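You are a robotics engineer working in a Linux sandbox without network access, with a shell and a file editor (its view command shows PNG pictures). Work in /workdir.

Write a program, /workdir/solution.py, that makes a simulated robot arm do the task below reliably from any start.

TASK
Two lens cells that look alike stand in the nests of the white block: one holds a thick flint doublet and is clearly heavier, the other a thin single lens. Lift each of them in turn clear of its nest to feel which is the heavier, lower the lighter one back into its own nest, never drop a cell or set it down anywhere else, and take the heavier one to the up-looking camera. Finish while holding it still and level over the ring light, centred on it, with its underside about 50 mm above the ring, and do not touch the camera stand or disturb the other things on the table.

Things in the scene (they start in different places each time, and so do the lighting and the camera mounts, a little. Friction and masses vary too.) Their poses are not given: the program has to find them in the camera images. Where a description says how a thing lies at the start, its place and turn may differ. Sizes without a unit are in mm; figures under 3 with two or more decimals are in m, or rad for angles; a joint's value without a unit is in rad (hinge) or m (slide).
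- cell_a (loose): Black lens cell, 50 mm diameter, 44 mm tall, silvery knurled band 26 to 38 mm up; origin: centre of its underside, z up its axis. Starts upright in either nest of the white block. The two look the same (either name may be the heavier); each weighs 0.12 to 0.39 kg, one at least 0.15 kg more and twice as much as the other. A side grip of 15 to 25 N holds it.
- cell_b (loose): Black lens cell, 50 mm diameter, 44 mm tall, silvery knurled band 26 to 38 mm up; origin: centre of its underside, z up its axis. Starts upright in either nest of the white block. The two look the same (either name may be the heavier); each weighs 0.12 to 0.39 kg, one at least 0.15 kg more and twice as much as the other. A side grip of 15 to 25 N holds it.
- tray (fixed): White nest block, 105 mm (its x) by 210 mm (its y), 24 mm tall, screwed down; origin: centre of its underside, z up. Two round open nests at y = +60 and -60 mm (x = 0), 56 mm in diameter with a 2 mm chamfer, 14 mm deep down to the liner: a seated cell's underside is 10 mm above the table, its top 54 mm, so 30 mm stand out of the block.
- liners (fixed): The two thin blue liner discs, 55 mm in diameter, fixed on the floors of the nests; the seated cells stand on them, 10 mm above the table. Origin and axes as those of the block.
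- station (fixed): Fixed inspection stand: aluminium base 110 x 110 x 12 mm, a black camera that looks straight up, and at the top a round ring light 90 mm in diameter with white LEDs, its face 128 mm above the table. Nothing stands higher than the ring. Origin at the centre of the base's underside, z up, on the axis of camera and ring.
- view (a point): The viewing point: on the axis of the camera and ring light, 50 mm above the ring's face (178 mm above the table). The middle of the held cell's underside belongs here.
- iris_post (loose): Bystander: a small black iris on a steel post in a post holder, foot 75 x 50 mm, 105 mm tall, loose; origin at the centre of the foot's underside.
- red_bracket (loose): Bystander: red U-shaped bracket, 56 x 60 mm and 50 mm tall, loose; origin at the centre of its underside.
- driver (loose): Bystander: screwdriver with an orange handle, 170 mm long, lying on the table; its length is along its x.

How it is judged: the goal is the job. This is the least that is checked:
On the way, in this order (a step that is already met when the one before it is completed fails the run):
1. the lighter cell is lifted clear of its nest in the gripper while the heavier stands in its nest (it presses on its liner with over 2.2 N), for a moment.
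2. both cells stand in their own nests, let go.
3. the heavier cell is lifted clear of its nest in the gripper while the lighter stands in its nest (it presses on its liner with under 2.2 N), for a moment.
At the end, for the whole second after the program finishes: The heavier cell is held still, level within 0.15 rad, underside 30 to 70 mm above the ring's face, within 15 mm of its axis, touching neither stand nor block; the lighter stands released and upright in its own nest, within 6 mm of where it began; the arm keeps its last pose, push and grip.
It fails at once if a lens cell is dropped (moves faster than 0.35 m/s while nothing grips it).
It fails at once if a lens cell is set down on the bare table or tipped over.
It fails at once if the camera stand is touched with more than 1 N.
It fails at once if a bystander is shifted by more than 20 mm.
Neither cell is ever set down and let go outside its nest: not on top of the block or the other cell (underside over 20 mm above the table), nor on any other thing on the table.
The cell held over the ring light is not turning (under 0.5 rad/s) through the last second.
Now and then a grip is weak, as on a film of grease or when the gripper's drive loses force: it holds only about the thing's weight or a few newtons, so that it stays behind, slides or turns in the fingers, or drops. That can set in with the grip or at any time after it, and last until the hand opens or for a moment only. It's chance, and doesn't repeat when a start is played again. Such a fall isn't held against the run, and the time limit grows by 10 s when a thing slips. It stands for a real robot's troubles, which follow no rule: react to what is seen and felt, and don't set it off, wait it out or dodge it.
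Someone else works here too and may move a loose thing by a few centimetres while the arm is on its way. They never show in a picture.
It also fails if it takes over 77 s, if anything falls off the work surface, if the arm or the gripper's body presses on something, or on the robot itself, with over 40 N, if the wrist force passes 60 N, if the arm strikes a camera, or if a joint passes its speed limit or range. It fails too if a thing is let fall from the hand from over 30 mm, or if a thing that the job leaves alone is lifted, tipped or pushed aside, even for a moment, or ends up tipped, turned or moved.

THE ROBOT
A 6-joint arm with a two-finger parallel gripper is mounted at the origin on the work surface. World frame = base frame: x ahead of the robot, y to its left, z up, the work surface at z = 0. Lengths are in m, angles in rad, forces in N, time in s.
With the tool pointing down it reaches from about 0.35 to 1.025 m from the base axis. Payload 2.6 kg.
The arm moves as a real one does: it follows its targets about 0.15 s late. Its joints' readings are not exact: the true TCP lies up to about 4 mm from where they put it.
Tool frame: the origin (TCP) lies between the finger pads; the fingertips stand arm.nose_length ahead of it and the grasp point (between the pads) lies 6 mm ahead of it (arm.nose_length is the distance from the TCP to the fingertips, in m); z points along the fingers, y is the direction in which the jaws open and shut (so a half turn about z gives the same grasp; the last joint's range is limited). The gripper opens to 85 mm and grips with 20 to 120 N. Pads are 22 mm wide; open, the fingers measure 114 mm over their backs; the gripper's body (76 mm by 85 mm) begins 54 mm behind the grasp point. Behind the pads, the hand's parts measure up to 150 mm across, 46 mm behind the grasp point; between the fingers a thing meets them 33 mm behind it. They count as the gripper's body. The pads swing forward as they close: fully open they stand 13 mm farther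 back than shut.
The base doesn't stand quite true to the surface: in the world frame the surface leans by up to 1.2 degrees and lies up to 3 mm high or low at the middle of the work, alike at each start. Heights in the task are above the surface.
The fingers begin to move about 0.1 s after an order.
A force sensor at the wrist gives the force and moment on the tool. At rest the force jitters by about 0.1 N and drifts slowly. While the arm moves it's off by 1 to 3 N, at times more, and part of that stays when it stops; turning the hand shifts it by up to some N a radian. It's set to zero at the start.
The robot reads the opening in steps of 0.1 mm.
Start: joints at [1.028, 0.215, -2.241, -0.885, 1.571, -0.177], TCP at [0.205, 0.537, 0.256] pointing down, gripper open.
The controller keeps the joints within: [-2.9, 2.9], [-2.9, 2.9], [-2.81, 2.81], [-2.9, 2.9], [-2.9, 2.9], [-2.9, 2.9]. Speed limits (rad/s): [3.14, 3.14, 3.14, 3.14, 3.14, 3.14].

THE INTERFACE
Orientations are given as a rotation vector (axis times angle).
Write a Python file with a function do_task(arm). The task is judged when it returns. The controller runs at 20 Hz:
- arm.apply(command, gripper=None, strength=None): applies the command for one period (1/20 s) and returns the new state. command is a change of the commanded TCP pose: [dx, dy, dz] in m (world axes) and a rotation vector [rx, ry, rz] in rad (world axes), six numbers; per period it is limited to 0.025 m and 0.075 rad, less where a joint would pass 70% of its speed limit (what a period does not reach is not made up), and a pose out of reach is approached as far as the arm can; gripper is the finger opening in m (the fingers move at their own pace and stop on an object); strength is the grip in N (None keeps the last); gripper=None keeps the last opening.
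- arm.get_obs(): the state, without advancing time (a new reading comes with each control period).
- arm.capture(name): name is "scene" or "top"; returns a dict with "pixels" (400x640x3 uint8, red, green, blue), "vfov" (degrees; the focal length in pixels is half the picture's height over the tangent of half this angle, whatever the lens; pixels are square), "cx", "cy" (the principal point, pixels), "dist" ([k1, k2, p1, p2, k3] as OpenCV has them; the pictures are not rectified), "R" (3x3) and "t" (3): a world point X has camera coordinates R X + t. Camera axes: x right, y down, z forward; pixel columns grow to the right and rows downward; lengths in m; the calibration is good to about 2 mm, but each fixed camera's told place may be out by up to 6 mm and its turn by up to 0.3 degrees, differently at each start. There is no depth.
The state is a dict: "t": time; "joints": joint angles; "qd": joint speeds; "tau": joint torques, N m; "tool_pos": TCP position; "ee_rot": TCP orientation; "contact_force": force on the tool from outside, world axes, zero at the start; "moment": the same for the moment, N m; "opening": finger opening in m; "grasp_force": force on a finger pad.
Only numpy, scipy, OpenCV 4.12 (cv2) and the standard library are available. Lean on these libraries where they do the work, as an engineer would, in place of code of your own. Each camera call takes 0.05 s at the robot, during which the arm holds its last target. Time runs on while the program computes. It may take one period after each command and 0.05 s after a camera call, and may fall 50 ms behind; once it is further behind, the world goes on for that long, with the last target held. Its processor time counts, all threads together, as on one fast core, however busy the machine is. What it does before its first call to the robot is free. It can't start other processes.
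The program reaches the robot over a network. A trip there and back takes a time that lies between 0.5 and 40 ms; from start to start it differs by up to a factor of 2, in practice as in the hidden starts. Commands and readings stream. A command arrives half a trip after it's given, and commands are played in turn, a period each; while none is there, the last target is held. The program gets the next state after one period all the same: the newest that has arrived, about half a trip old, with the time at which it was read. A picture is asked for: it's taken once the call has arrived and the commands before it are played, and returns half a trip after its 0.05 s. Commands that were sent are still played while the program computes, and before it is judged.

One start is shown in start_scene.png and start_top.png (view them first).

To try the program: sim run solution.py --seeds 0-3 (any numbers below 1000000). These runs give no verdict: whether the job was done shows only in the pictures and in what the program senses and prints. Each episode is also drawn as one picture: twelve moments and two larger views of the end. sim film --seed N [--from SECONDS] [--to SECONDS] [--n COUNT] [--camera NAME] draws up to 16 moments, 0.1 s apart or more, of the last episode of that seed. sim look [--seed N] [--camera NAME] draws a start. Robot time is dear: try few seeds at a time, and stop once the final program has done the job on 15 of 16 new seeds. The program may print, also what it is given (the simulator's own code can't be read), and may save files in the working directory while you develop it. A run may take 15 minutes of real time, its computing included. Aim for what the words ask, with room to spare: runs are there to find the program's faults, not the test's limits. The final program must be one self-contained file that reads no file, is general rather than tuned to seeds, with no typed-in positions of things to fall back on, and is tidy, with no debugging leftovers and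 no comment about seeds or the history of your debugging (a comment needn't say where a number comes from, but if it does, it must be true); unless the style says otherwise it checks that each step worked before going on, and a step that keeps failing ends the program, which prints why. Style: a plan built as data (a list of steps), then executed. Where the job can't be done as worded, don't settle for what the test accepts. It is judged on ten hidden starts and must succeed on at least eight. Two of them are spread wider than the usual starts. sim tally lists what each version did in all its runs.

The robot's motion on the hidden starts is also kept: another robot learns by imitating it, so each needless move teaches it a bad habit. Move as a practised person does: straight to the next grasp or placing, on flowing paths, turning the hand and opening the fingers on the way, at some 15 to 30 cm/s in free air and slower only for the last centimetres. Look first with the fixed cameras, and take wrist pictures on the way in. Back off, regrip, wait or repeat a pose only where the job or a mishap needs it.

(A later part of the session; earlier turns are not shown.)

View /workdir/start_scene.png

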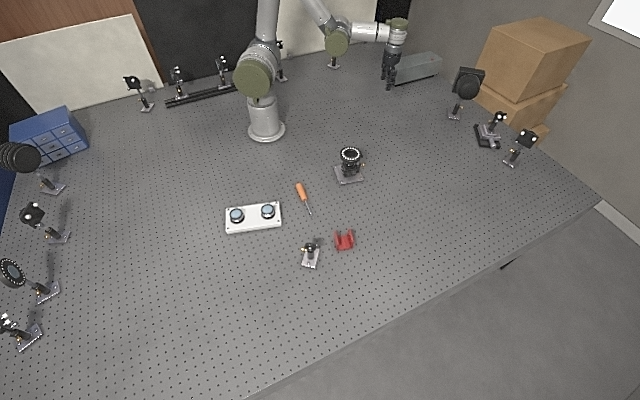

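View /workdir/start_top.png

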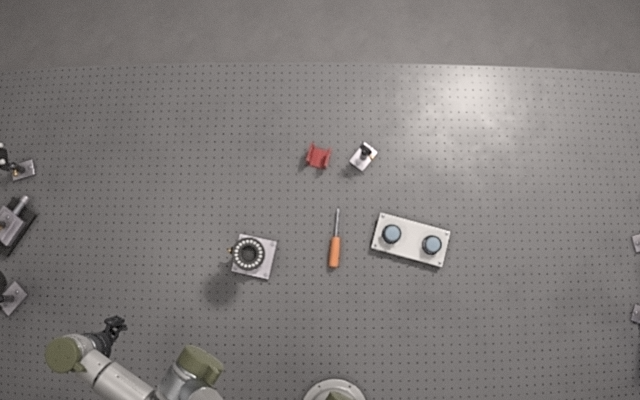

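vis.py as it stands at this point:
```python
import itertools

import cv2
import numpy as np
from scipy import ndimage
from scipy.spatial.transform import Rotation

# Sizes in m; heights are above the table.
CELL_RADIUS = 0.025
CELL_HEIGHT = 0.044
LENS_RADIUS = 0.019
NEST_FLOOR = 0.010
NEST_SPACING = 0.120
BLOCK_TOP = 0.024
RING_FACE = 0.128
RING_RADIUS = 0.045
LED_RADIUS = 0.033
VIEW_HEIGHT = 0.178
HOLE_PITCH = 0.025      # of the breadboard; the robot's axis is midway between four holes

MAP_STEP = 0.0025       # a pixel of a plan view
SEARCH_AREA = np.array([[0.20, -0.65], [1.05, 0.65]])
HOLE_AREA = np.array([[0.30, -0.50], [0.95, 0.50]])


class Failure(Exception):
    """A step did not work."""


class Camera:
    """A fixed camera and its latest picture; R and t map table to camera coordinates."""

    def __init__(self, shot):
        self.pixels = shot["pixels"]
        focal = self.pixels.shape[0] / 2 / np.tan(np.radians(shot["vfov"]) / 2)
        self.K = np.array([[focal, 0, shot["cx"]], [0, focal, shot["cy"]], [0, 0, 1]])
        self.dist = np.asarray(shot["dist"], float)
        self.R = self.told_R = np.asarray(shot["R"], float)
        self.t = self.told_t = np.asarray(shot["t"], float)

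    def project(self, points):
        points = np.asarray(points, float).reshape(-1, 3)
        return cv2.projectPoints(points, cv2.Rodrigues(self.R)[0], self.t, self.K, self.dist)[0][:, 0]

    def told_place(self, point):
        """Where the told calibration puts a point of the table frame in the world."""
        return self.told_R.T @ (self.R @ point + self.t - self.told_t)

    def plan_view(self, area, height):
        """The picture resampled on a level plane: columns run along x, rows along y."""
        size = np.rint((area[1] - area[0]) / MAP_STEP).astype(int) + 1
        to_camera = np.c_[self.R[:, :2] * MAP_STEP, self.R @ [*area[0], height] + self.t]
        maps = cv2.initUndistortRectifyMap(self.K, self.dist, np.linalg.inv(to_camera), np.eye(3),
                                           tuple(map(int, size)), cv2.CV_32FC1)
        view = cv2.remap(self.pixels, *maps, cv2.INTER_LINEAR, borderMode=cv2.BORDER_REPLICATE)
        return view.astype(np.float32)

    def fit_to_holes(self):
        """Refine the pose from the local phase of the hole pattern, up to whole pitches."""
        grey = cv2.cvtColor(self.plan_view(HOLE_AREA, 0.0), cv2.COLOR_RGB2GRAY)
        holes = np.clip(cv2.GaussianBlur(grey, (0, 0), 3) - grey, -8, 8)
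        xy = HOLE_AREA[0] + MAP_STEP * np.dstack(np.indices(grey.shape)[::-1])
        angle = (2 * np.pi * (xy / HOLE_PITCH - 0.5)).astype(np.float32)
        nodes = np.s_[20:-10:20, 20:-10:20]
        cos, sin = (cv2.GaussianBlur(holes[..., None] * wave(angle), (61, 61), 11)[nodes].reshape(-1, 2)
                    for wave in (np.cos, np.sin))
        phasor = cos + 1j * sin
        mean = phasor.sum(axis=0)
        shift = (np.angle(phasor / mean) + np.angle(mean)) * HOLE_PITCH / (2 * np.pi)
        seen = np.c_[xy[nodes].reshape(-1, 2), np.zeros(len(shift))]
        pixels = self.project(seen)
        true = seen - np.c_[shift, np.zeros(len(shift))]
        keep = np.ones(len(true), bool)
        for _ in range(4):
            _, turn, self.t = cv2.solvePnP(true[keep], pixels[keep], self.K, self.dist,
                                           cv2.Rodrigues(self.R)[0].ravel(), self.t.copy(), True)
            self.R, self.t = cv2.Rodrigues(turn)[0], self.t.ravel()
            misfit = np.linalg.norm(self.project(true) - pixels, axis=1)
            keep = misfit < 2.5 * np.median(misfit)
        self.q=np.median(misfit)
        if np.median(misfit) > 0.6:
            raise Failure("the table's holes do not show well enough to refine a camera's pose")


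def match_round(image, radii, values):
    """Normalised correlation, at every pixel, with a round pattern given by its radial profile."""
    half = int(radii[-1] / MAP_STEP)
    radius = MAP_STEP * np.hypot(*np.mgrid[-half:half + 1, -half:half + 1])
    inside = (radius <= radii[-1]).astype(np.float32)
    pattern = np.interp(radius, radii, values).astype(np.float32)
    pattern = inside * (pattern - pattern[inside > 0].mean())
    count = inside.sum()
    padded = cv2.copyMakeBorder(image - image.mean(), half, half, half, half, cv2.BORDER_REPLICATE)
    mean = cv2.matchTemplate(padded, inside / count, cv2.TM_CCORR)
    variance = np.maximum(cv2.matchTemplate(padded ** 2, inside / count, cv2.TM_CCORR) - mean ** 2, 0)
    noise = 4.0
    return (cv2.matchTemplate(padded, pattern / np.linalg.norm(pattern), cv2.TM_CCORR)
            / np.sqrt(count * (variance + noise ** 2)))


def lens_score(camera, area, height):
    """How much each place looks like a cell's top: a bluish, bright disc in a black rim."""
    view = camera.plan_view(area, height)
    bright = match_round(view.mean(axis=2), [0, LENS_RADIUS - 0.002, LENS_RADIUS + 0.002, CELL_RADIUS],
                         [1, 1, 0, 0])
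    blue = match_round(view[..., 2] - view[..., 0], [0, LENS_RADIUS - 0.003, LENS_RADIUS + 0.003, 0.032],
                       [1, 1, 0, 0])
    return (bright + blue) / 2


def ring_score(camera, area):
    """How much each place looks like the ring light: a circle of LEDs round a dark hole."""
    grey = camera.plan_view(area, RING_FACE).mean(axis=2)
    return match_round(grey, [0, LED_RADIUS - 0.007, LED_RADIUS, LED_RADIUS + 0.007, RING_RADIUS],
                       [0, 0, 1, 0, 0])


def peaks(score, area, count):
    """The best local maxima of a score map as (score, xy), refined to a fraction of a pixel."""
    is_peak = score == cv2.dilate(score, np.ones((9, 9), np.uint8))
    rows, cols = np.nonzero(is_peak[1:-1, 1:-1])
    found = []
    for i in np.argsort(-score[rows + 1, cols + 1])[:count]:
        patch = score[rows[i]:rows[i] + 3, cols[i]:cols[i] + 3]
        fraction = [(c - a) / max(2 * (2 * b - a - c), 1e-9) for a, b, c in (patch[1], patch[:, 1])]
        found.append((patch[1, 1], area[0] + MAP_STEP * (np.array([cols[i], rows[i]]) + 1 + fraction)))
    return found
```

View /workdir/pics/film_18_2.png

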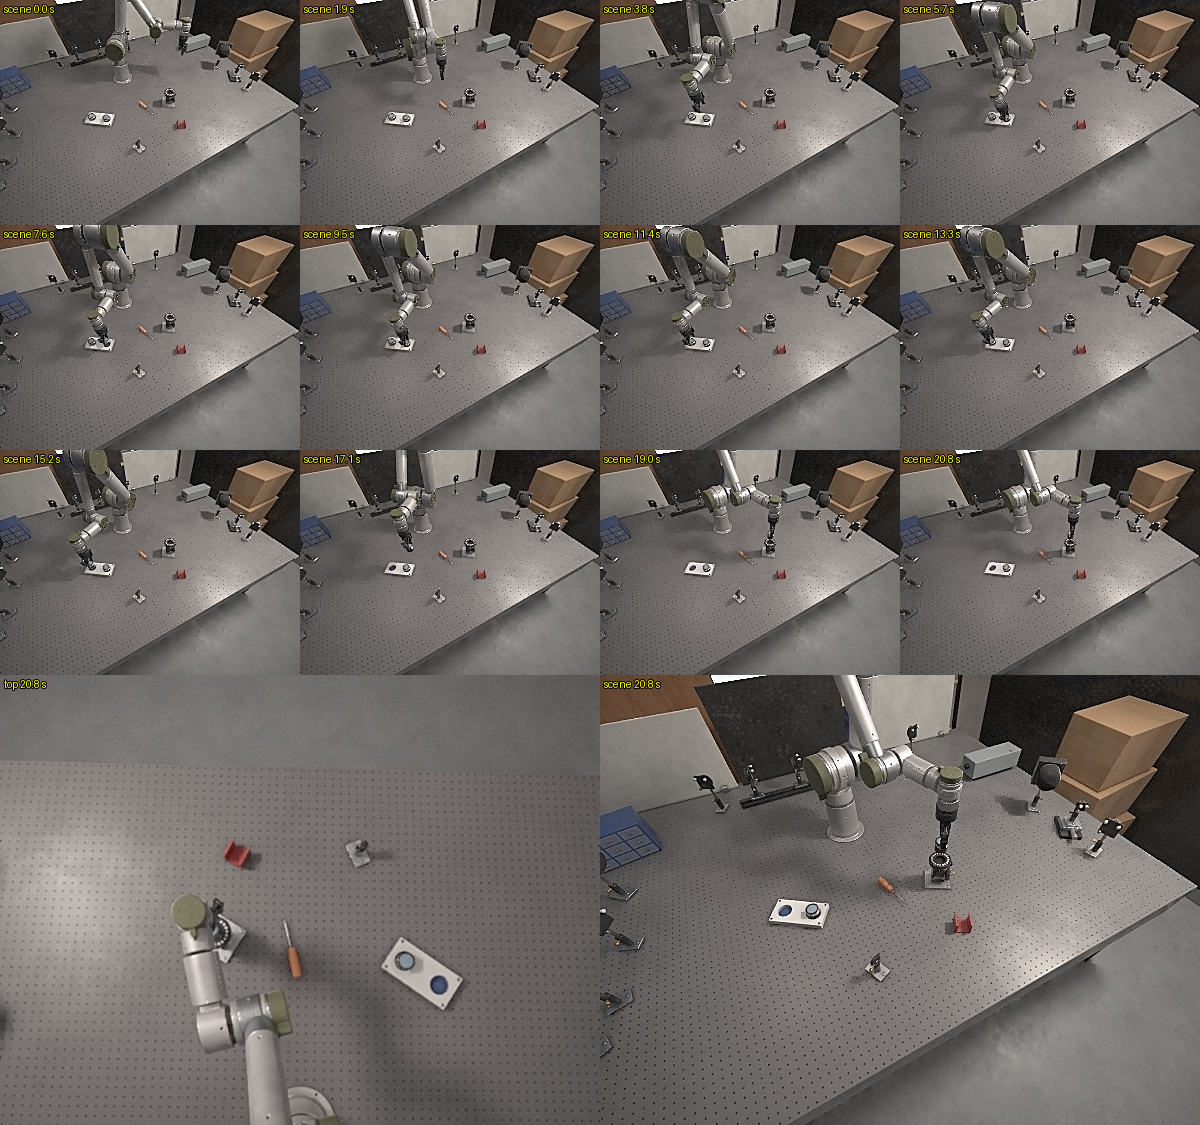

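```bash
cd /workdir; python - <<'E'
import pickle,numpy as np,cv2
from vis import *
np.set_printoptions(precision=2,suppress=True,linewidth=200)
rows=[]
for f in('exp_445.pkl','exp_570.pkl'):
    log,pics,shots,cells,ring=pickle.load(open(f,'rb'))
    print(f,[o['ee_rot'].round(3) for o in log[80:100:10]])
    for i in range(1,len(log)-2):
        if min(log[i]['opening'],log[i-1]['opening'])<.05 and max(log[i]['opening'],log[i-1]['opening'])<.0505 and abs(log[i]['grasp_force']-log[i-1]['grasp_force'])>1.5:
            o=log[i];print(o['t'],o['tag'],o['tool_pos']*1e3,o['contact_force'],o['opening'],log[i-1]['grasp_force'],o['grasp_force'])
    cams=[Camera(s) for s in shots]
    for k,c in enumerate(cams):
        r=[]
        for o,px in pics:
            u,v=c.project(o['tool_pos'])[0].astype(int)
            r.append(cv2.resize(px[k][v-35:v+35,u-35:u+35,::-1],None,fx=5,fy=5,interpolation=cv2.INTER_CUBIC))
        rows.append(np.hstack(r))
cv2.imwrite('m.png',np.vstack(rows))
E
sim tally
```

View /workdir/m.png

```text
exp_445.pkl [array([-2.76, -1.47, -0.03]), array([-2.75, -1.47, -0.02])]
6.0 close [ 448.48 -291.91   57.65] [ 0.   -1.1  -0.01] 0.049504 26.64947010576725 9.154417508107144
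6.05 close [ 448.48 -291.91   57.61] [-0.29 -0.78 -0.8 ] 0.049623 9.154417508107144 6.611396886000875
6.75 lift [ 448.87 -291.65   60.95] [ 0.94 -0.3  -2.68] 0.048671 6.102023415151052 30.73247630847618
8.8083 lower [ 447.48 -290.55   73.89] [-4.8   1.75 23.01] 0.048671 30.679791800212115 32.851976982783526
8.8583 lower [ 448.55 -291.23   72.7 ] [ 1.36 -1.34  1.89] 0.048671 32.851976982783526 30.75355206266977
exp_570.pkl [array([-2.01, -2.38, -0.02]), array([-2.01, -2.38, -0.01])]
8.1083 weigh [573.78 176.05  92.15] [-0.7  -0.41 -3.16] 0.048909 26.53432775172405 24.93976117693819
8.3167 lower [573.63 176.04  91.97] [-0.84 -0.6  -5.01] 0.048671 24.93976117693819 28.784672276233323
17.2333 over [550.2  -49.51 228.5 ] [-0.41 -0.7  -3.18] 0.049504 26.1438704514876 8.33836091158446
17.2833 over [546.06 -59.3  228.51] [ 0.06 -0.52 -4.31] 0.048671 8.33836091158446 29.907284203218296
version 1, probe.py: 4 runs, on seeds 0-3; peak wrist force 1 N, highest fall 0 mm, largest shift of a thing to be left alone 0 mm
version 2, probe.py: 12 runs, on seeds 4-15; peak wrist force 1 N, highest fall 0 mm, largest shift of a thing to be left alone 0 mm
version 3, e1.py: 2 runs, on seeds 2-3; peak wrist force 28 N, highest fall 0 mm, largest shift of a thing to be left alone 668 mm
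The program as it stands hasn't run.
```

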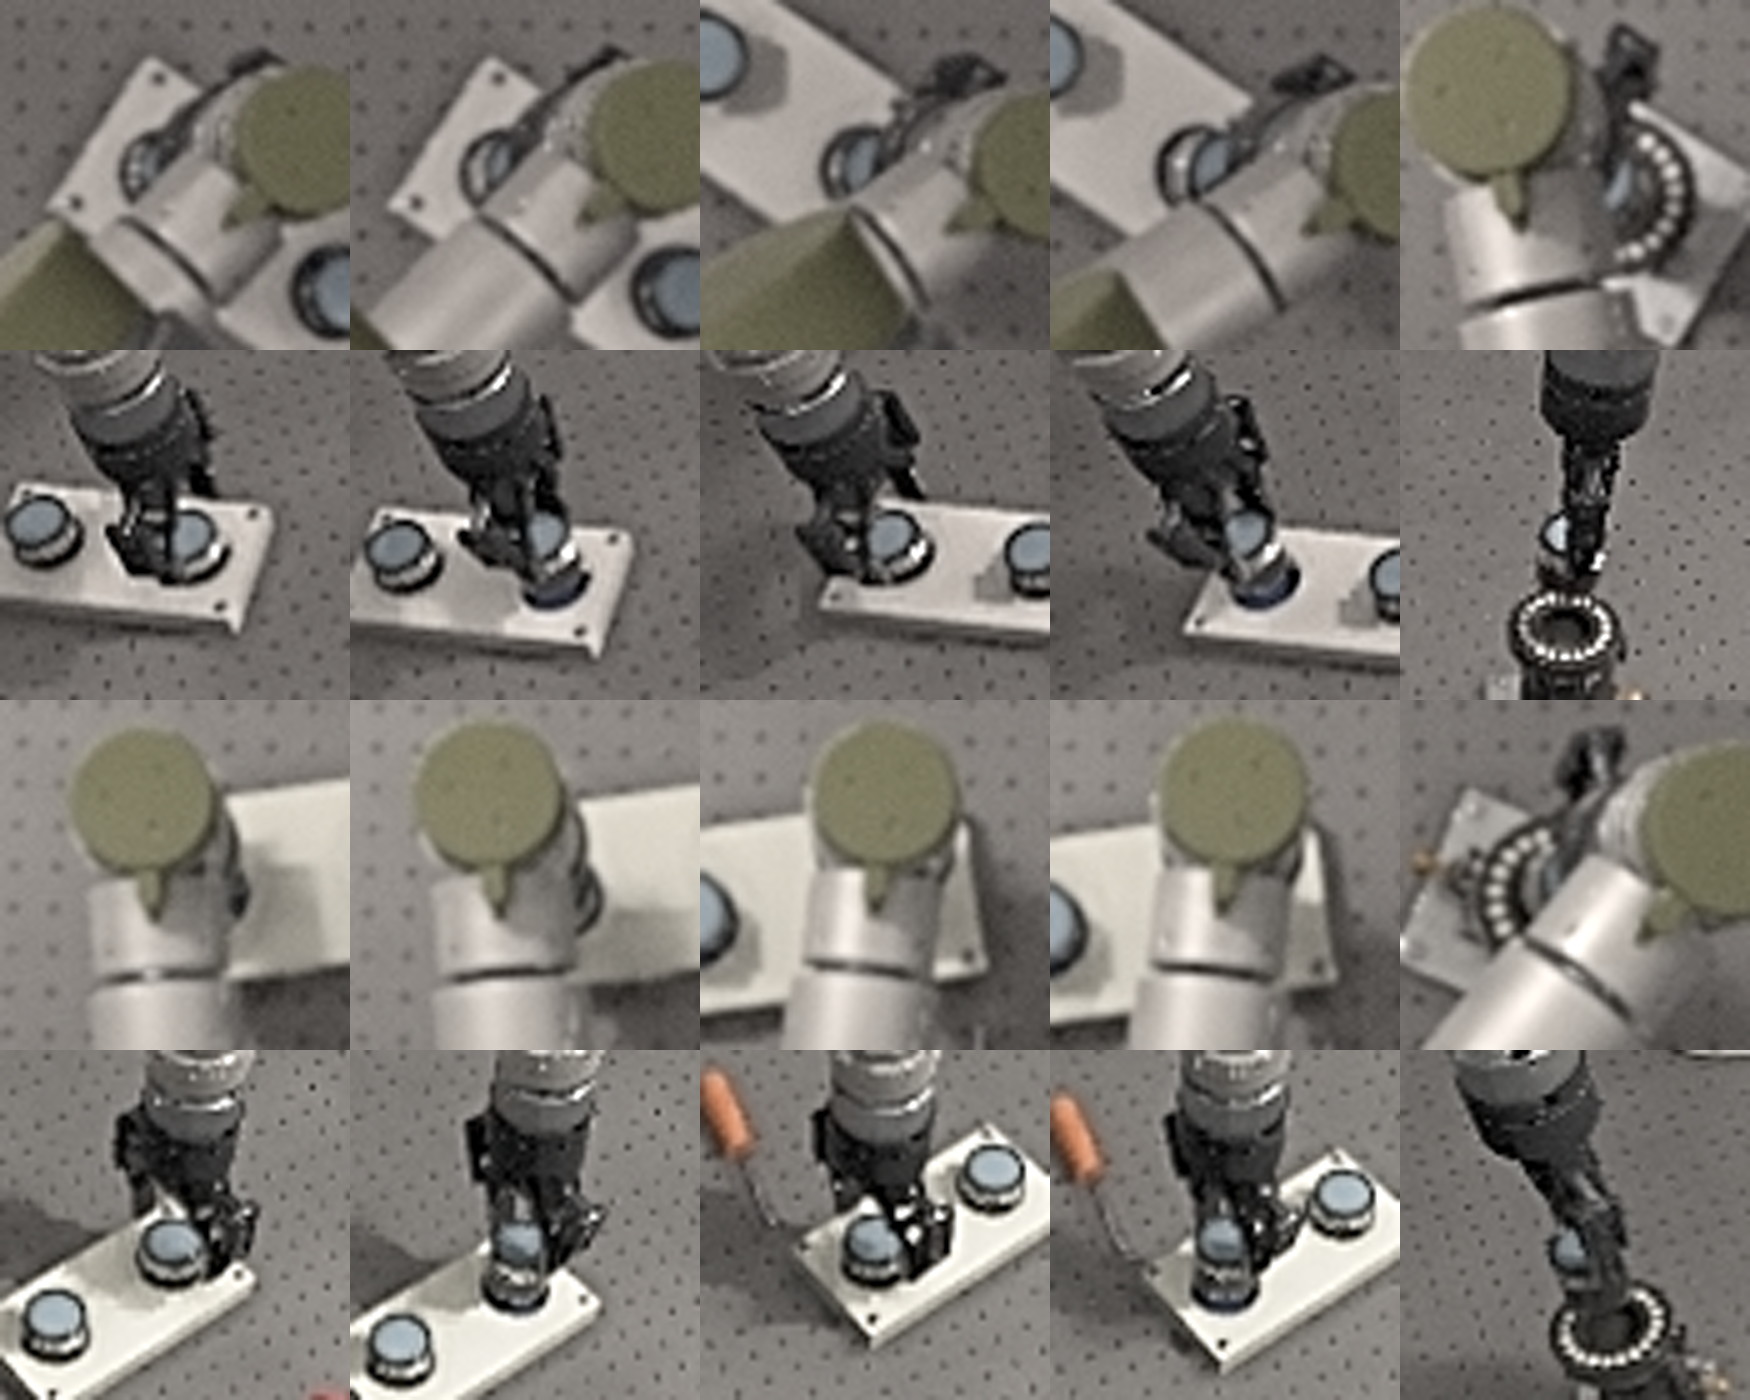

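```bash
cd /workdir; cat > solution.py <<'E'
"""Weigh two lens cells by hand and hold the heavier one over the ring light.

All geometry is in the table frame: the world frame, leaned so that z = 0 is the surface.
Units are m, rad, N and s.
"""
import itertools
from dataclasses import dataclass, field
from typing import Callable

import cv2
import numpy as np
from scipy.spatial.transform import Rotation

# Sizes of the things
CELL_RADIUS = 0.025
CELL_HEIGHT = 0.044
LENS_RADIUS = 0.019
LENS_HEIGHT = 0.040         # of the visible glass, above the cell's underside
NEST_FLOOR = 0.010
NEST_SPACING = 0.120
BLOCK_TOP = 0.024
RING_FACE = 0.128
RING_RADIUS = 0.045
LED_RADIUS = 0.033
VIEW_HEIGHT = 0.178
HOLE_PITCH = 0.025          # of the breadboard; the robot's axis is midway between four holes

# Vision
MAP_STEP = 0.0025           # one pixel of a plan view
SEARCH_AREA = np.array([[0.20, -0.65], [1.05, 0.65]])
HOLE_AREA = np.array([[0.30, -0.50], [0.95, 0.50]])
MIDDLE = np.append(HOLE_AREA.mean(axis=0), 0.0)
MIN_SCORE = 0.55

# Robot
PERIOD = 0.05
START_TCP = np.array([0.205, 0.537, 0.256])
MIN_REACH = 0.37
OPEN = 0.074
GRIP = 24.0
WEAK_GRIP = 14.0
GRASP_HEIGHT = 0.043        # of the TCP above the cell's underside
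LIFT = 0.040
HOP_HEIGHT = 0.110
TRAVEL_HEIGHT = 0.210
FAST = 0.28
SLOW = 0.05
ACCELERATION = 0.6

# Checks
MIN_WEIGHT = 0.6
MIN_WEIGHT_GAP = 0.7
MAX_SLIDE = 0.008
MAX_TRIES = 5

UP = np.array([0.0, 0.0, 1.0])


class Failure(Exception):
    """A step did not work."""


def at_height(point, height):
    return np.array([point[0], point[1], height])


def around(point, reach):
    return np.array([point[:2] - reach, point[:2] + reach])


# ---------------------------------------------------------------- vision

class Camera:
    """A fixed camera and its latest picture; R and t map table to camera coordinates."""

    def __init__(self, arm, name):
        self.arm, self.name = arm, name
        shot = arm.capture(name)
        self.pixels = shot["pixels"]
        focal = self.pixels.shape[0] / 2 / np.tan(np.radians(shot["vfov"]) / 2)
        self.K = np.array([[focal, 0, shot["cx"]], [0, focal, shot["cy"]], [0, 0, 1]])
        self.dist = np.asarray(shot["dist"], float)
        self.R = self.told_R = np.asarray(shot["R"], float)
        self.t = self.told_t = np.asarray(shot["t"], float)

    @property
    def place(self):
        return -self.R.T @ self.t

    @property
    def correction(self):
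        """Where the told calibration puts the middle of the table, less where it is."""
        return self.told_R.T @ (self.R @ MIDDLE + self.t - self.told_t) - MIDDLE

    def refresh(self):
        self.pixels = self.arm.capture(self.name)["pixels"]

    def project(self, points):
        return cv2.projectPoints(points, cv2.Rodrigues(self.R)[0], self.t, self.K, self.dist)[0][:, 0]

    def plan_view(self, area, height):
        """The picture resampled on a level plane: columns run along x, rows along y."""
        size = np.rint((area[1] - area[0]) / MAP_STEP).astype(int) + 1
        to_camera = np.c_[self.R[:, :2] * MAP_STEP, self.R @ [*area[0], height] + self.t]
        maps = cv2.initUndistortRectifyMap(self.K, self.dist, np.linalg.inv(to_camera), np.eye(3),
                                           tuple(map(int, size)), cv2.CV_32FC1)
        view = cv2.remap(self.pixels, *maps, cv2.INTER_LINEAR, borderMode=cv2.BORDER_REPLICATE)
        return view.astype(np.float32)

    def fit_to_holes(self):
        """Refine the pose from the local phase of the hole pattern, up to whole pitches."""
        grey = cv2.cvtColor(self.plan_view(HOLE_AREA, 0.0), cv2.COLOR_RGB2GRAY)
        holes = np.clip(cv2.GaussianBlur(grey, (0, 0), 3) - grey, -8, 8)
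        xy = HOLE_AREA[0] + MAP_STEP * np.dstack(np.indices(grey.shape)[::-1])
        angle = (2 * np.pi * (xy / HOLE_PITCH - 0.5)).astype(np.float32)
        nodes = np.s_[20:-10:20, 20:-10:20]
        cos, sin = (cv2.GaussianBlur(holes[..., None] * wave(angle), (61, 61), 11)[nodes]
                    for wave in (np.cos, np.sin))
        phasor = (cos + 1j * sin).reshape(-1, 2)
        mean = phasor.sum(axis=0)
        shift = (np.angle(phasor / mean) + np.angle(mean)) * HOLE_PITCH / (2 * np.pi)
        seen = np.c_[xy[nodes].reshape(-1, 2), np.zeros(len(shift))]
        pixels = self.project(seen)
        true = seen - np.c_[shift, np.zeros(len(shift))]
        keep = np.ones(len(true), bool)
        for _ in range(4):
            _, turn, place = cv2.solvePnP(true[keep], pixels[keep], self.K, self.dist,
                                          cv2.Rodrigues(self.R)[0].ravel(), self.t.copy(), True)
            self.R, self.t = cv2.Rodrigues(turn)[0], place.ravel()
            misfit = np.linalg.norm(self.project(true) - pixels, axis=1)
            keep = misfit < 2.5 * np.median(misfit)
        if np.median(misfit) > 0.6:
            raise Failure(f"the {self.name} camera does not show the table's holes well enough")


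def match_round(image, radii, values):
    """Normalised correlation, at every pixel, with a round pattern given by its radial profile."""
    half = int(radii[-1] / MAP_STEP)
    radius = MAP_STEP * np.hypot(*np.mgrid[-half:half + 1, -half:half + 1])
    inside = (radius <= radii[-1]).astype(np.float32)
    pattern = np.interp(radius, radii, values).astype(np.float32)
    pattern = inside * (pattern - pattern[inside > 0].mean())
    count = inside.sum()
    padded = cv2.copyMakeBorder(image - image.mean(), *[half] * 4, cv2.BORDER_REPLICATE)
    mean = cv2.matchTemplate(padded, inside / count, cv2.TM_CCORR)
    variance = np.maximum(cv2.matchTemplate(padded ** 2, inside / count, cv2.TM_CCORR) - mean ** 2, 0)
    noise = 4.0
    return (cv2.matchTemplate(padded, pattern / np.linalg.norm(pattern), cv2.TM_CCORR)
            / np.sqrt(count * (variance + noise ** 2)))


def lens_score(camera, area, underside):
    """How much each place looks like the top of a cell: a bright, bluish disc in a black rim."""
    view = camera.plan_view(area, underside + LENS_HEIGHT)
    edge = [0, LENS_RADIUS - 0.002, LENS_RADIUS + 0.002]
    bright = match_round(view.mean(axis=2), edge + [CELL_RADIUS], [1, 1, 0, 0])
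    blue = match_round(view[..., 2] - view[..., 0], edge + [CELL_RADIUS + 0.007], [1, 1, 0, 0])
    return (bright + blue) / 2


def ring_score(camera, area):
    """How much each place looks like the ring light: a circle of LEDs round a dark hole."""
    grey = camera.plan_view(area, RING_FACE).mean(axis=2)
    radii = [0, LED_RADIUS - 0.007, LED_RADIUS, LED_RADIUS + 0.007, RING_RADIUS]
    return match_round(grey, radii, [0, 0, 1, 0, 0])


def peaks(score, area, count):
    """The best local maxima of a score map as (score, xy), to a fraction of a pixel."""
    is_peak = score == cv2.dilate(score, np.ones((9, 9), np.uint8))
    rows, cols = np.nonzero(is_peak[1:-1, 1:-1])
    found = []
    for i in np.argsort(-score[rows + 1, cols + 1])[:count]:
        patch = score[rows[i]:rows[i] + 3, cols[i]:cols[i] + 3]
        part = [(c - a) / max(2 * (2 * b - a - c), 1e-9) for a, b, c in (patch[1], patch[:, 1])]
        found.append((patch[1, 1], area[0] + MAP_STEP * (np.array([cols[i], rows[i]]) + 1 + part)))
    return found


def settle_pitch_count(cameras):
    """If the cameras see the cells a whole hole pitch apart, move back the one corrected more."""
    first, second = (np.maximum(lens_score(c, SEARCH_AREA, NEST_FLOOR), 0) ** 4 for c in cameras)
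    pitch = round(HOLE_PITCH / MAP_STEP)
    count = max(itertools.product((0, -1, 1), repeat=2),
                key=lambda n: (first * np.roll(second, pitch * np.array(n), (1, 0))).sum())
    for axis in np.flatnonzero(count):
        shifts = [sign * count[axis] * HOLE_PITCH for sign in (1, -1)]
        camera, shift = min(zip(cameras, shifts), key=lambda c: c[0].correction[axis] * c[1])
        camera.t = camera.t + camera.R[:, axis] * shift


def find_nests(cameras):
    """The undersides of the two seated cells."""
    score = np.mean([lens_score(c, SEARCH_AREA, NEST_FLOOR) for c in cameras], axis=0)
    candidates = [xy for value, xy in peaks(score, SEARCH_AREA, 4) if value > MIN_SCORE]
    for a, b in itertools.combinations(candidates, 2):
        if abs(np.linalg.norm(a - b) - NEST_SPACING) < 0.008:
            return [at_height(a, NEST_FLOOR), at_height(b, NEST_FLOOR)]
    raise Failure("no pair of cells is to be seen")


def find_viewing_point(cameras):
    score = np.mean([ring_score(c, SEARCH_AREA) for c in cameras], axis=0)
    value, xy = peaks(score, SEARCH_AREA, 1)[0]
    if value < MIN_SCORE - 0.05:
        raise Failure("the ring light is not to be seen")
    return at_height(xy, VIEW_HEIGHT)


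def sight_cell(camera, expected):
    """The underside of a cell near where it is expected, from one oblique picture, or None.

    A shift along the line of sight is read as a change of height."""
    area = around(expected, 0.06)
    value, xy = peaks(lens_score(camera, area, expected[2]), area, 1)[0]
    if value < MIN_SCORE - 0.15:
        return None
    lens = at_height(xy, expected[2] + LENS_HEIGHT)
    ray = lens - camera.place
    lens += ray * np.dot(expected[:2] - xy, ray[:2]) / np.dot(ray[:2], ray[:2])
    return lens - LENS_HEIGHT * UP


# ---------------------------------------------------------------- motion

def rounded_path(points, blend):
    """Closely spaced points on a polyline with rounded corners, kept clear of the robot's base."""
    u = np.linspace(0, 1, 60, endpoint=False)[:, None]
    pieces, last = [], points[0]
    for before, corner, after in zip(points, points[1:], points[2:]):
        enter, leave = (corner + (p - corner) * min(share, blend / max(np.linalg.norm(p - corner), 1e-9))
                        for p, share in ((before, 0.7 if before is points[0] else 0.5),
                                         (after, 0.7 if after is points[-1] else 0.5)))
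        pieces += [last + u * (enter - last), (1 - u) ** 2 * enter + 2 * u * (1 - u) * corner + u ** 2 * leave]
        last = leave
    path = np.vstack(pieces + [last + u * (points[-1] - last), points[-1]])
    radius = np.hypot(path[:, 0], path[:, 1])
    floor = min(MIN_REACH, radius[0], radius[-1])
    soft = 0.03
    kept = np.where(radius < floor + soft, floor + soft * np.exp((radius - floor - soft) / soft), radius)
    push = kept / radius - 1
    push -= np.linspace(push[0], push[-1], len(push))
    path[:, :2] *= 1 + np.maximum(push, 0)[:, None]
    return path


def timed_path(path, gentle):
    """One point of the path per period, slow over the last `gentle` metres."""
    along = np.r_[0, np.cumsum(np.linalg.norm(np.diff(path, axis=0), axis=1))]
    s = np.linspace(0, max(along[-1], 1e-6), max(int(along[-1] / 0.002), 10))
    points = np.column_stack([np.interp(s, along, axis) for axis in path.T])
    bend = np.linalg.norm(np.gradient(np.gradient(points, s, axis=0), s, axis=0), axis=1)
    limit = np.minimum(FAST, np.sqrt(1.5 * ACCELERATION / np.maximum(bend, 1e-6)))
    limit[s > s[-1] - gentle] = np.minimum(limit[s > s[-1] - gentle], SLOW)
    limit[[0, -1]] = 0
    speed = np.sqrt(np.min(limit ** 2 + 2 * ACCELERATION * np.abs(s[:, None] - s), axis=1))
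    time = np.r_[0, np.cumsum(2 * np.diff(s) / (speed[1:] + speed[:-1]))]
    ticks = np.linspace(0, time[-1], int(np.ceil(time[-1] / PERIOD)) + 1)[1:]
    fine = np.linspace(0, time[-1], 2000)
    run = np.cumsum(np.interp(fine, time, speed))
    reached = np.interp(ticks, fine, run / run[-1] * s[-1])
    return np.column_stack([np.interp(reached, along, axis) for axis in path.T])


class Hand:
    """The arm, commanded and read in the table frame."""

    def __init__(self, arm, lean, height):
        self.arm, self.lean, self.origin = arm, lean, MIDDLE + height * UP
        self.state = arm.get_obs()
        # The arm sags below its target until the first command.
        sagged = np.linalg.norm(self.state["tool_pos"] - START_TCP) < 0.015
        self.target = self.from_world(START_TCP) if sagged else self.position
        tool_x = Rotation.from_rotvec(self.state["ee_rot"]).apply([1, 0, 0])
        self.turn = lean.inv() * self.pointing_down(np.arctan2(tool_x[1], tool_x[0]))

    @staticmethod
    def pointing_down(yaw):
        return Rotation.from_euler("xz", [np.pi, yaw])

    def from_world(self, point):
        return self.lean.inv().apply(point - self.origin) + MIDDLE

    @property
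    def position(self):
        return self.from_world(self.state["tool_pos"])

    @property
    def force(self):
        return np.asarray(self.state["contact_force"])

    @property
    def holds_cell(self):
        return abs(self.state["opening"] - 2 * CELL_RADIUS) < 0.006

    @property
    def grips_firmly(self):
        return self.holds_cell and self.state["grasp_force"] > WEAK_GRIP

    def tick(self, target=None, turn=None, opening=None):
        """Command one period."""
        target = self.target if target is None else target
        turn = self.turn if turn is None else turn
        change = self.lean.apply([target - self.target, (turn * self.turn.inv()).as_rotvec()])
        self.state = self.arm.apply(change.ravel(), gripper=opening, strength=GRIP)
        self.target, self.turn = target, turn

    def rest(self, seconds):
        """Keep still; returns the mean wrist force."""
        forces = []
        for _ in range(round(seconds / PERIOD)):
            self.tick()
            forces.append(self.force)
        return np.mean(forces, axis=0)

    def glide(self, waypoints, blend=0.0, gentle=0.0, turn=None, opening=None, watch=None):
        """Follow one flowing path, turning and opening on the way; `watch` may break it off."""
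        points = timed_path(rounded_path([self.target, *waypoints], blend), gentle)
        start = self.turn
        swing = np.zeros(3) if turn is None else (turn * start.inv()).as_rotvec()
        turn_ticks = max(0.75 * len(points), 1.5 * np.linalg.norm(swing) / 0.06, 1)
        for i in range(max(len(points), int(np.ceil(turn_ticks)))):
            u = min((i + 1) / turn_ticks, 1)
            self.tick(points[min(i, len(points) - 1)],
                      Rotation.from_rotvec(swing * u * u * (3 - 2 * u)) * start, opening)
            if watch:
                watch()

    def close(self):
        """Close the fingers until they stop; returns the wrist force from before they touch."""
        free = [self.force]
        self.tick(opening=0.0)
        for _ in range(20):
            if self.state["opening"] > 2 * CELL_RADIUS + 0.012:
                free.append(self.force)
            if self.state["grasp_force"] > WEAK_GRIP or self.state["opening"] < CELL_RADIUS:
                break
            self.tick()
        self.rest(0.1)
        return np.mean(free, axis=0)

    def open(self):
        for _ in range(20):
            self.tick(opening=OPEN)
            if self.state["opening"] > OPEN - 0.010:
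                return
        raise Failure("the fingers do not open")


# ---------------------------------------------------------------- steps

@dataclass
class Cell:
    nest: np.ndarray            # the underside's place when seated
    place: np.ndarray           # where it last stood
    weight: float = None


@dataclass
class Job:
    """What the steps know and share."""
    arm: object
    cameras: list = None
    hand: Hand = None
    cells: dict = field(default_factory=dict)
    view: np.ndarray = None
    grasp_turn: Rotation = None
    hang: np.ndarray = None     # from the TCP to the held cell's underside
    slide: float = 0.0


def survey(job):
    """Find the table, the cells and the ring light with the fixed cameras."""
    cameras = job.cameras = [Camera(job.arm, name) for name in ("top", "scene")]
    for camera in cameras:
        camera.fit_to_holes()
    settle_pitch_count(cameras)
    nests, job.view = find_nests(cameras), find_viewing_point(cameras)
    lean = Rotation.from_matrix([c.told_R.T @ c.R for c in cameras]).mean().as_rotvec() * [1, 1, 0]
    # The cameras tell the surface's height about as well as it is known beforehand: go halfway.
    height = np.mean([c.correction[2] for c in cameras]) / 2
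    hand = job.hand = Hand(job.arm, Rotation.from_rotvec(lean), height)
    nests.sort(key=lambda nest: np.linalg.norm(nest - hand.target))
    job.cells = {name: Cell(nest, nest) for name, nest in zip(("near", "far"), nests)}
    # Jaws across the scene camera's line of sight, so that it sees a held cell between them.
    sight = cameras[1].place - (np.mean(nests, axis=0) + job.view) / 2
    job.grasp_turn = hand.pointing_down(np.arctan2(sight[1], sight[0]))


def look_at_held_cell(job):
    """Update where the cell hangs in the fingers."""
    camera, hand = job.cameras[1], job.hand
    camera.refresh()
    seen = sight_cell(camera, hand.position + job.hang)
    print("   seen", None if seen is None else ((seen - hand.position - job.hang) * 1000).round(1))
    if seen is not None:
        job.hang = seen - hand.position
        job.slide = -job.hang[2] - GRASP_HEIGHT


def lift(job, name):
    """Grasp a cell, lift it clear and feel its weight."""
    hand, cell = job.hand, job.cells[name]
    grasp = cell.place + GRASP_HEIGHT * UP
    distance = np.linalg.norm((grasp - hand.target)[:2])
    if distance < 0.015:
        route, blend = [grasp], 0.0
    elif hand.target[2] > 0.15:
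        route, blend = [at_height(grasp, TRAVEL_HEIGHT), grasp], 0.11
    else:
        route, blend = [at_height(hand.target, HOP_HEIGHT), at_height(grasp, HOP_HEIGHT), grasp], 0.03
    hand.glide(route, blend, gentle=0.015, turn=job.grasp_turn, opening=OPEN)
    hand.rest(0.2)
    unloaded = hand.close()
    if not hand.grips_firmly:
        hand.open()
        raise Failure("no firm grip")
    job.hang = cell.place - hand.position
    hand.glide([hand.target + LIFT * UP], gentle=0.0)
    hand.rest(0.3)
    loaded = hand.rest(0.3)
    weight = unloaded[2] - loaded[2]
    print("   weight", round(weight, 2))
    if not hand.holds_cell or weight < MIN_WEIGHT:
        hand.open()
        raise Failure("the cell stayed behind")
    cell.weight = weight
    look_at_held_cell(job)


def put_back(job, name):
    """Lower the held cell into its own nest until the liner carries it, and let go."""
    hand, cell = job.hand, job.cells[name]
    seat = cell.nest - job.hang
    free = hand.force
    start = hand.target
    for i in range(120):
        push = hand.force - free
        gap = hand.position[2] - seat[2]
        if push[2] > 2.5 or not hand.holds_cell:
            break
        speed = np.interp(hand.target[2] - seat[2], [0.002, 0.006, 0.017, 0.03], [0.008, 0.025, 0.03, 0.07])
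        xy = start + (seat - start) * min(1, (i + 1) / 5)
        hand.tick(at_height(xy, hand.target[2] - min(speed, 0.02 * (i + 1)) * PERIOD))
    print("   gap", round(gap * 1000, 1), push.round(1))
    hand.tick(at_height(hand.target, hand.position[2]))
    hand.open()
    cell.place = cell.nest


def present(job, name):
    hand = job.hand
    goal = job.view - job.hang
    hand.glide([at_height(hand.target, goal[2]), goal], 0.09, gentle=0.01)
    hand.rest(0.3)
    look_at_held_cell(job)


def do_task(arm):
    job = Job(arm)
    survey(job)

    def tries(step, name):
        for _ in range(4):
            try:
                print(round(job.hand.state["t"], 2), step.__name__, name)
                return step(job, name)
            except Failure as why:
                print("   FAIL", why)
    tries(lift, "near"), tries(put_back, "near"), tries(lift, "far")
    if job.cells["near"].weight > job.cells["far"].weight:
        tries(put_back, "far"), tries(lift, "near")
    tries(present, "")
E
cat > wrap.txt <<'E'

import pickle as _pk, time as _tm, traceback as _tb
_real = do_task
class _Spy:
    def __init__(s, arm): s.arm=arm; s.log=[]; s.pics=[]; s.nose_length=arm.nose_length
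    def get_obs(s): return s.arm.get_obs()
    def apply(s, c, **k):
        import sys
        f=sys._getframe(1); names=[]
        while f and len(names)<4: names.append(f.f_code.co_name); f=f.f_back
        o=s.arm.apply(c, **k); s.log.append(dict(o, c=np.array(c), tag='/'.join(names[1:3][::-1]))); return o
    def capture(s, n):
        d=s.arm.capture(n); s.pics.append((n, len(s.log), d)); return d
def do_task(arm):
    s=_Spy(arm)
    try: _real(s)
    except Exception: _tb.print_exc(); print(_tb.format_exc())
    L=s.log
    for a,b in zip(L,L[1:]):
        if max(a['opening'],b['opening'])<.0505 and abs(a['grasp_force']-b['grasp_force'])>2.5 and a['grasp_force']>1:
            print('   gripchange %.2f %s %.1f->%.1f'%(b['t'],b['tag'],a['grasp_force'],b['grasp_force']))
    k='%06d'%(int(abs(s.pics[0][2]['t'][0])*1e9)%1000000)+'_%d'%(int(_tm.time()*10)%100000)
    print('   log',k,'end opening',L[-1]['opening'])
    _pk.dump((L,s.pics),open('/workdir/logs/%s.pkl'%k,'wb'))
E
mkdir -p logs; cat solution.py wrap.txt > dev.py; sim run dev.py --seeds 4-9
```

```text
seed 4: ran (16.3 s, 0.09 s of it while the program computed)
  peaks (forces smoothed over 0.04 s; joint_speed as a share of its limit): {'wrist_N': 7.92, 'joint_speed': 0.27}
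  printed:
    0.23 lift near
       weight 1.33
       seen [ 0.1  1.8 -1. ]
    6.08 put_back near
       gap -1.0 [-0.7  1.1  5.7]
    8.22 lift far
       weight 3.55
       seen [-0.1  0.8  0.3]
    11.67 present 
       seen [-0.4 -0.5 -3.1]
       gripchange 8.12 put_back/open 25.8->0.0
       log 989136_89426 end opening 0.049028
seed 5: ran (19.59 s, 0.05 s of it while the program computed)
  peaks (forces smoothed over 0.04 s; joint_speed as a share of its limit): {'wrist_N': 8.58, 'joint_speed': 0.32}
  printed:
    0.2 lift near
       weight 3.8
       seen [-1.  -1.2  0.5]
    4.1 put_back near
       gap 0.6 [-0.7 -1.   2.8]
    5.98 lift far
       weight 0.73
       seen [-0.5 -0.8  0.8]
    9.43 put_back far
       gap 0.8 [-1.  -0.7  3.5]
    11.31 lift near
       weight 3.1
       seen [-1.  -1.2 -0.1]
    14.76 present 
       seen [ 0.5  2.9 -0.7]
       gripchange 5.88 put_back/open 26.1->0.0
       gripchange 11.21 put_back/open 25.9->0.0
       log 525356_89472 end opening 0.049028
seed 6: ran (21.62 s, 0.07 s of it while the program computed)
  peaks (forces smoothed over 0.04 s; joint_speed as a share of its limit): {'wrist_N': 6.06, 'joint_speed': 0.21}
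  printed:
    0.23 lift near
       weight 3.65
       seen [0.1 0.7 0.3]
    6.17 put_back near
       gap 0.4 [-0.7  0.1  2.5]
    8.11 lift far
       weight 1.19
       seen [-0.   0.8 -0.9]
    11.56 put_back far
       gap -0.9 [-1.   0.5  3.8]
    13.69 lift near
       weight 3.56
       seen [ 0.2  1.  -2.5]
    17.14 present 
       seen [-0.3 -0.3 -1.2]
       gripchange 8.01 put_back/open 25.8->0.0
       gripchange 13.59 put_back/open 25.6->0.0
       log 404134_89508 end opening 0.048909
seed 7: ran (19.58 s)
  peaks (forces smoothed over 0.04 s; joint_speed as a share of its limit): {'wrist_N': 8.65, 'joint_speed': 0.3}
  printed:
    0.15 lift near
       weight 3.59
       seen [-0.8 -1.   0.9]
    4.2 put_back near
       gap 0.9 [-1.4 -0.5  3.8]
    6.03 lift far
       weight 1.77
       seen [-0.4 -0.7  0.8]
    9.48 put_back far
       gap 0.9 [-0.4  0.3  3.5]
    11.37 lift near
       weight 3.64
       seen [-0.4 -0.4 -0.2]
    14.82 present 
       seen [-0.1 -0.5 -3.3]
       log 453594_89511 end opening 0.049028
seed 8: ran (20.35 s)
  peaks (forces smoothed over 0.04 s; joint_speed as a share of its limit): {'wrist_N': 7.57, 'joint_speed': 0.33}
  printed:
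    0.13 lift near
       weight 0.04
       FAIL the cell stayed behind
    5.98 lift near
       weight -0.17
       FAIL the cell stayed behind
    9.03 lift near
       weight 1.69
       seen [0.3 1.  3.2]
    11.48 put_back near
       gap 3.1 [-1.3  0.   5.7]
    13.1 lift far
       weight 3.93
       seen [0.2 1.5 4.5]
    16.5 present 
       seen [-1.2 -1.7 -4.7]
       gripchange 4.38 lift/glide 25.3->13.5
       gripchange 4.43 lift/glide 13.5->4.0
       gripchange 7.48 lift/glide 25.2->12.3
       gripchange 7.73 lift/glide 8.0->4.0
       gripchange 7.78 lift/glide 4.0->0.0
       log 470430_89931 end opening 0.048909
seed 9: ran (14.16 s)
  peaks (forces smoothed over 0.04 s; joint_speed as a share of its limit): {'wrist_N': 5.99, 'joint_speed': 0.21}
  printed:
    0.15 lift near
       weight 0.85
       seen [-2.  -2.   1.8]
    4.85 put_back near
       gap 1.8 [-1.  -0.5  3.8]
    6.67 lift far
       weight 3.36
       seen [-1.  -1.4  2.1]
    10.12 present 
       seen [ 0.1  1.6 -3.4]
       gripchange 6.58 put_back/open 25.6->0.0
       log 701233_89739 end opening 0.049028
seed 4 drawn, picture: /workdir/pics/film_24_4.png
seed 5 drawn, picture: /workdir/pics/film_24_5.png
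seed 6 drawn, picture: /workdir/pics/film_24_6.png
seed 7 drawn, picture: /workdir/pics/film_24_7.png
seed 8 drawn, picture: /workdir/pics/film_24_8.png
seed 9 drawn, picture: /workdir/pics/film_24_9.png
6 run
```

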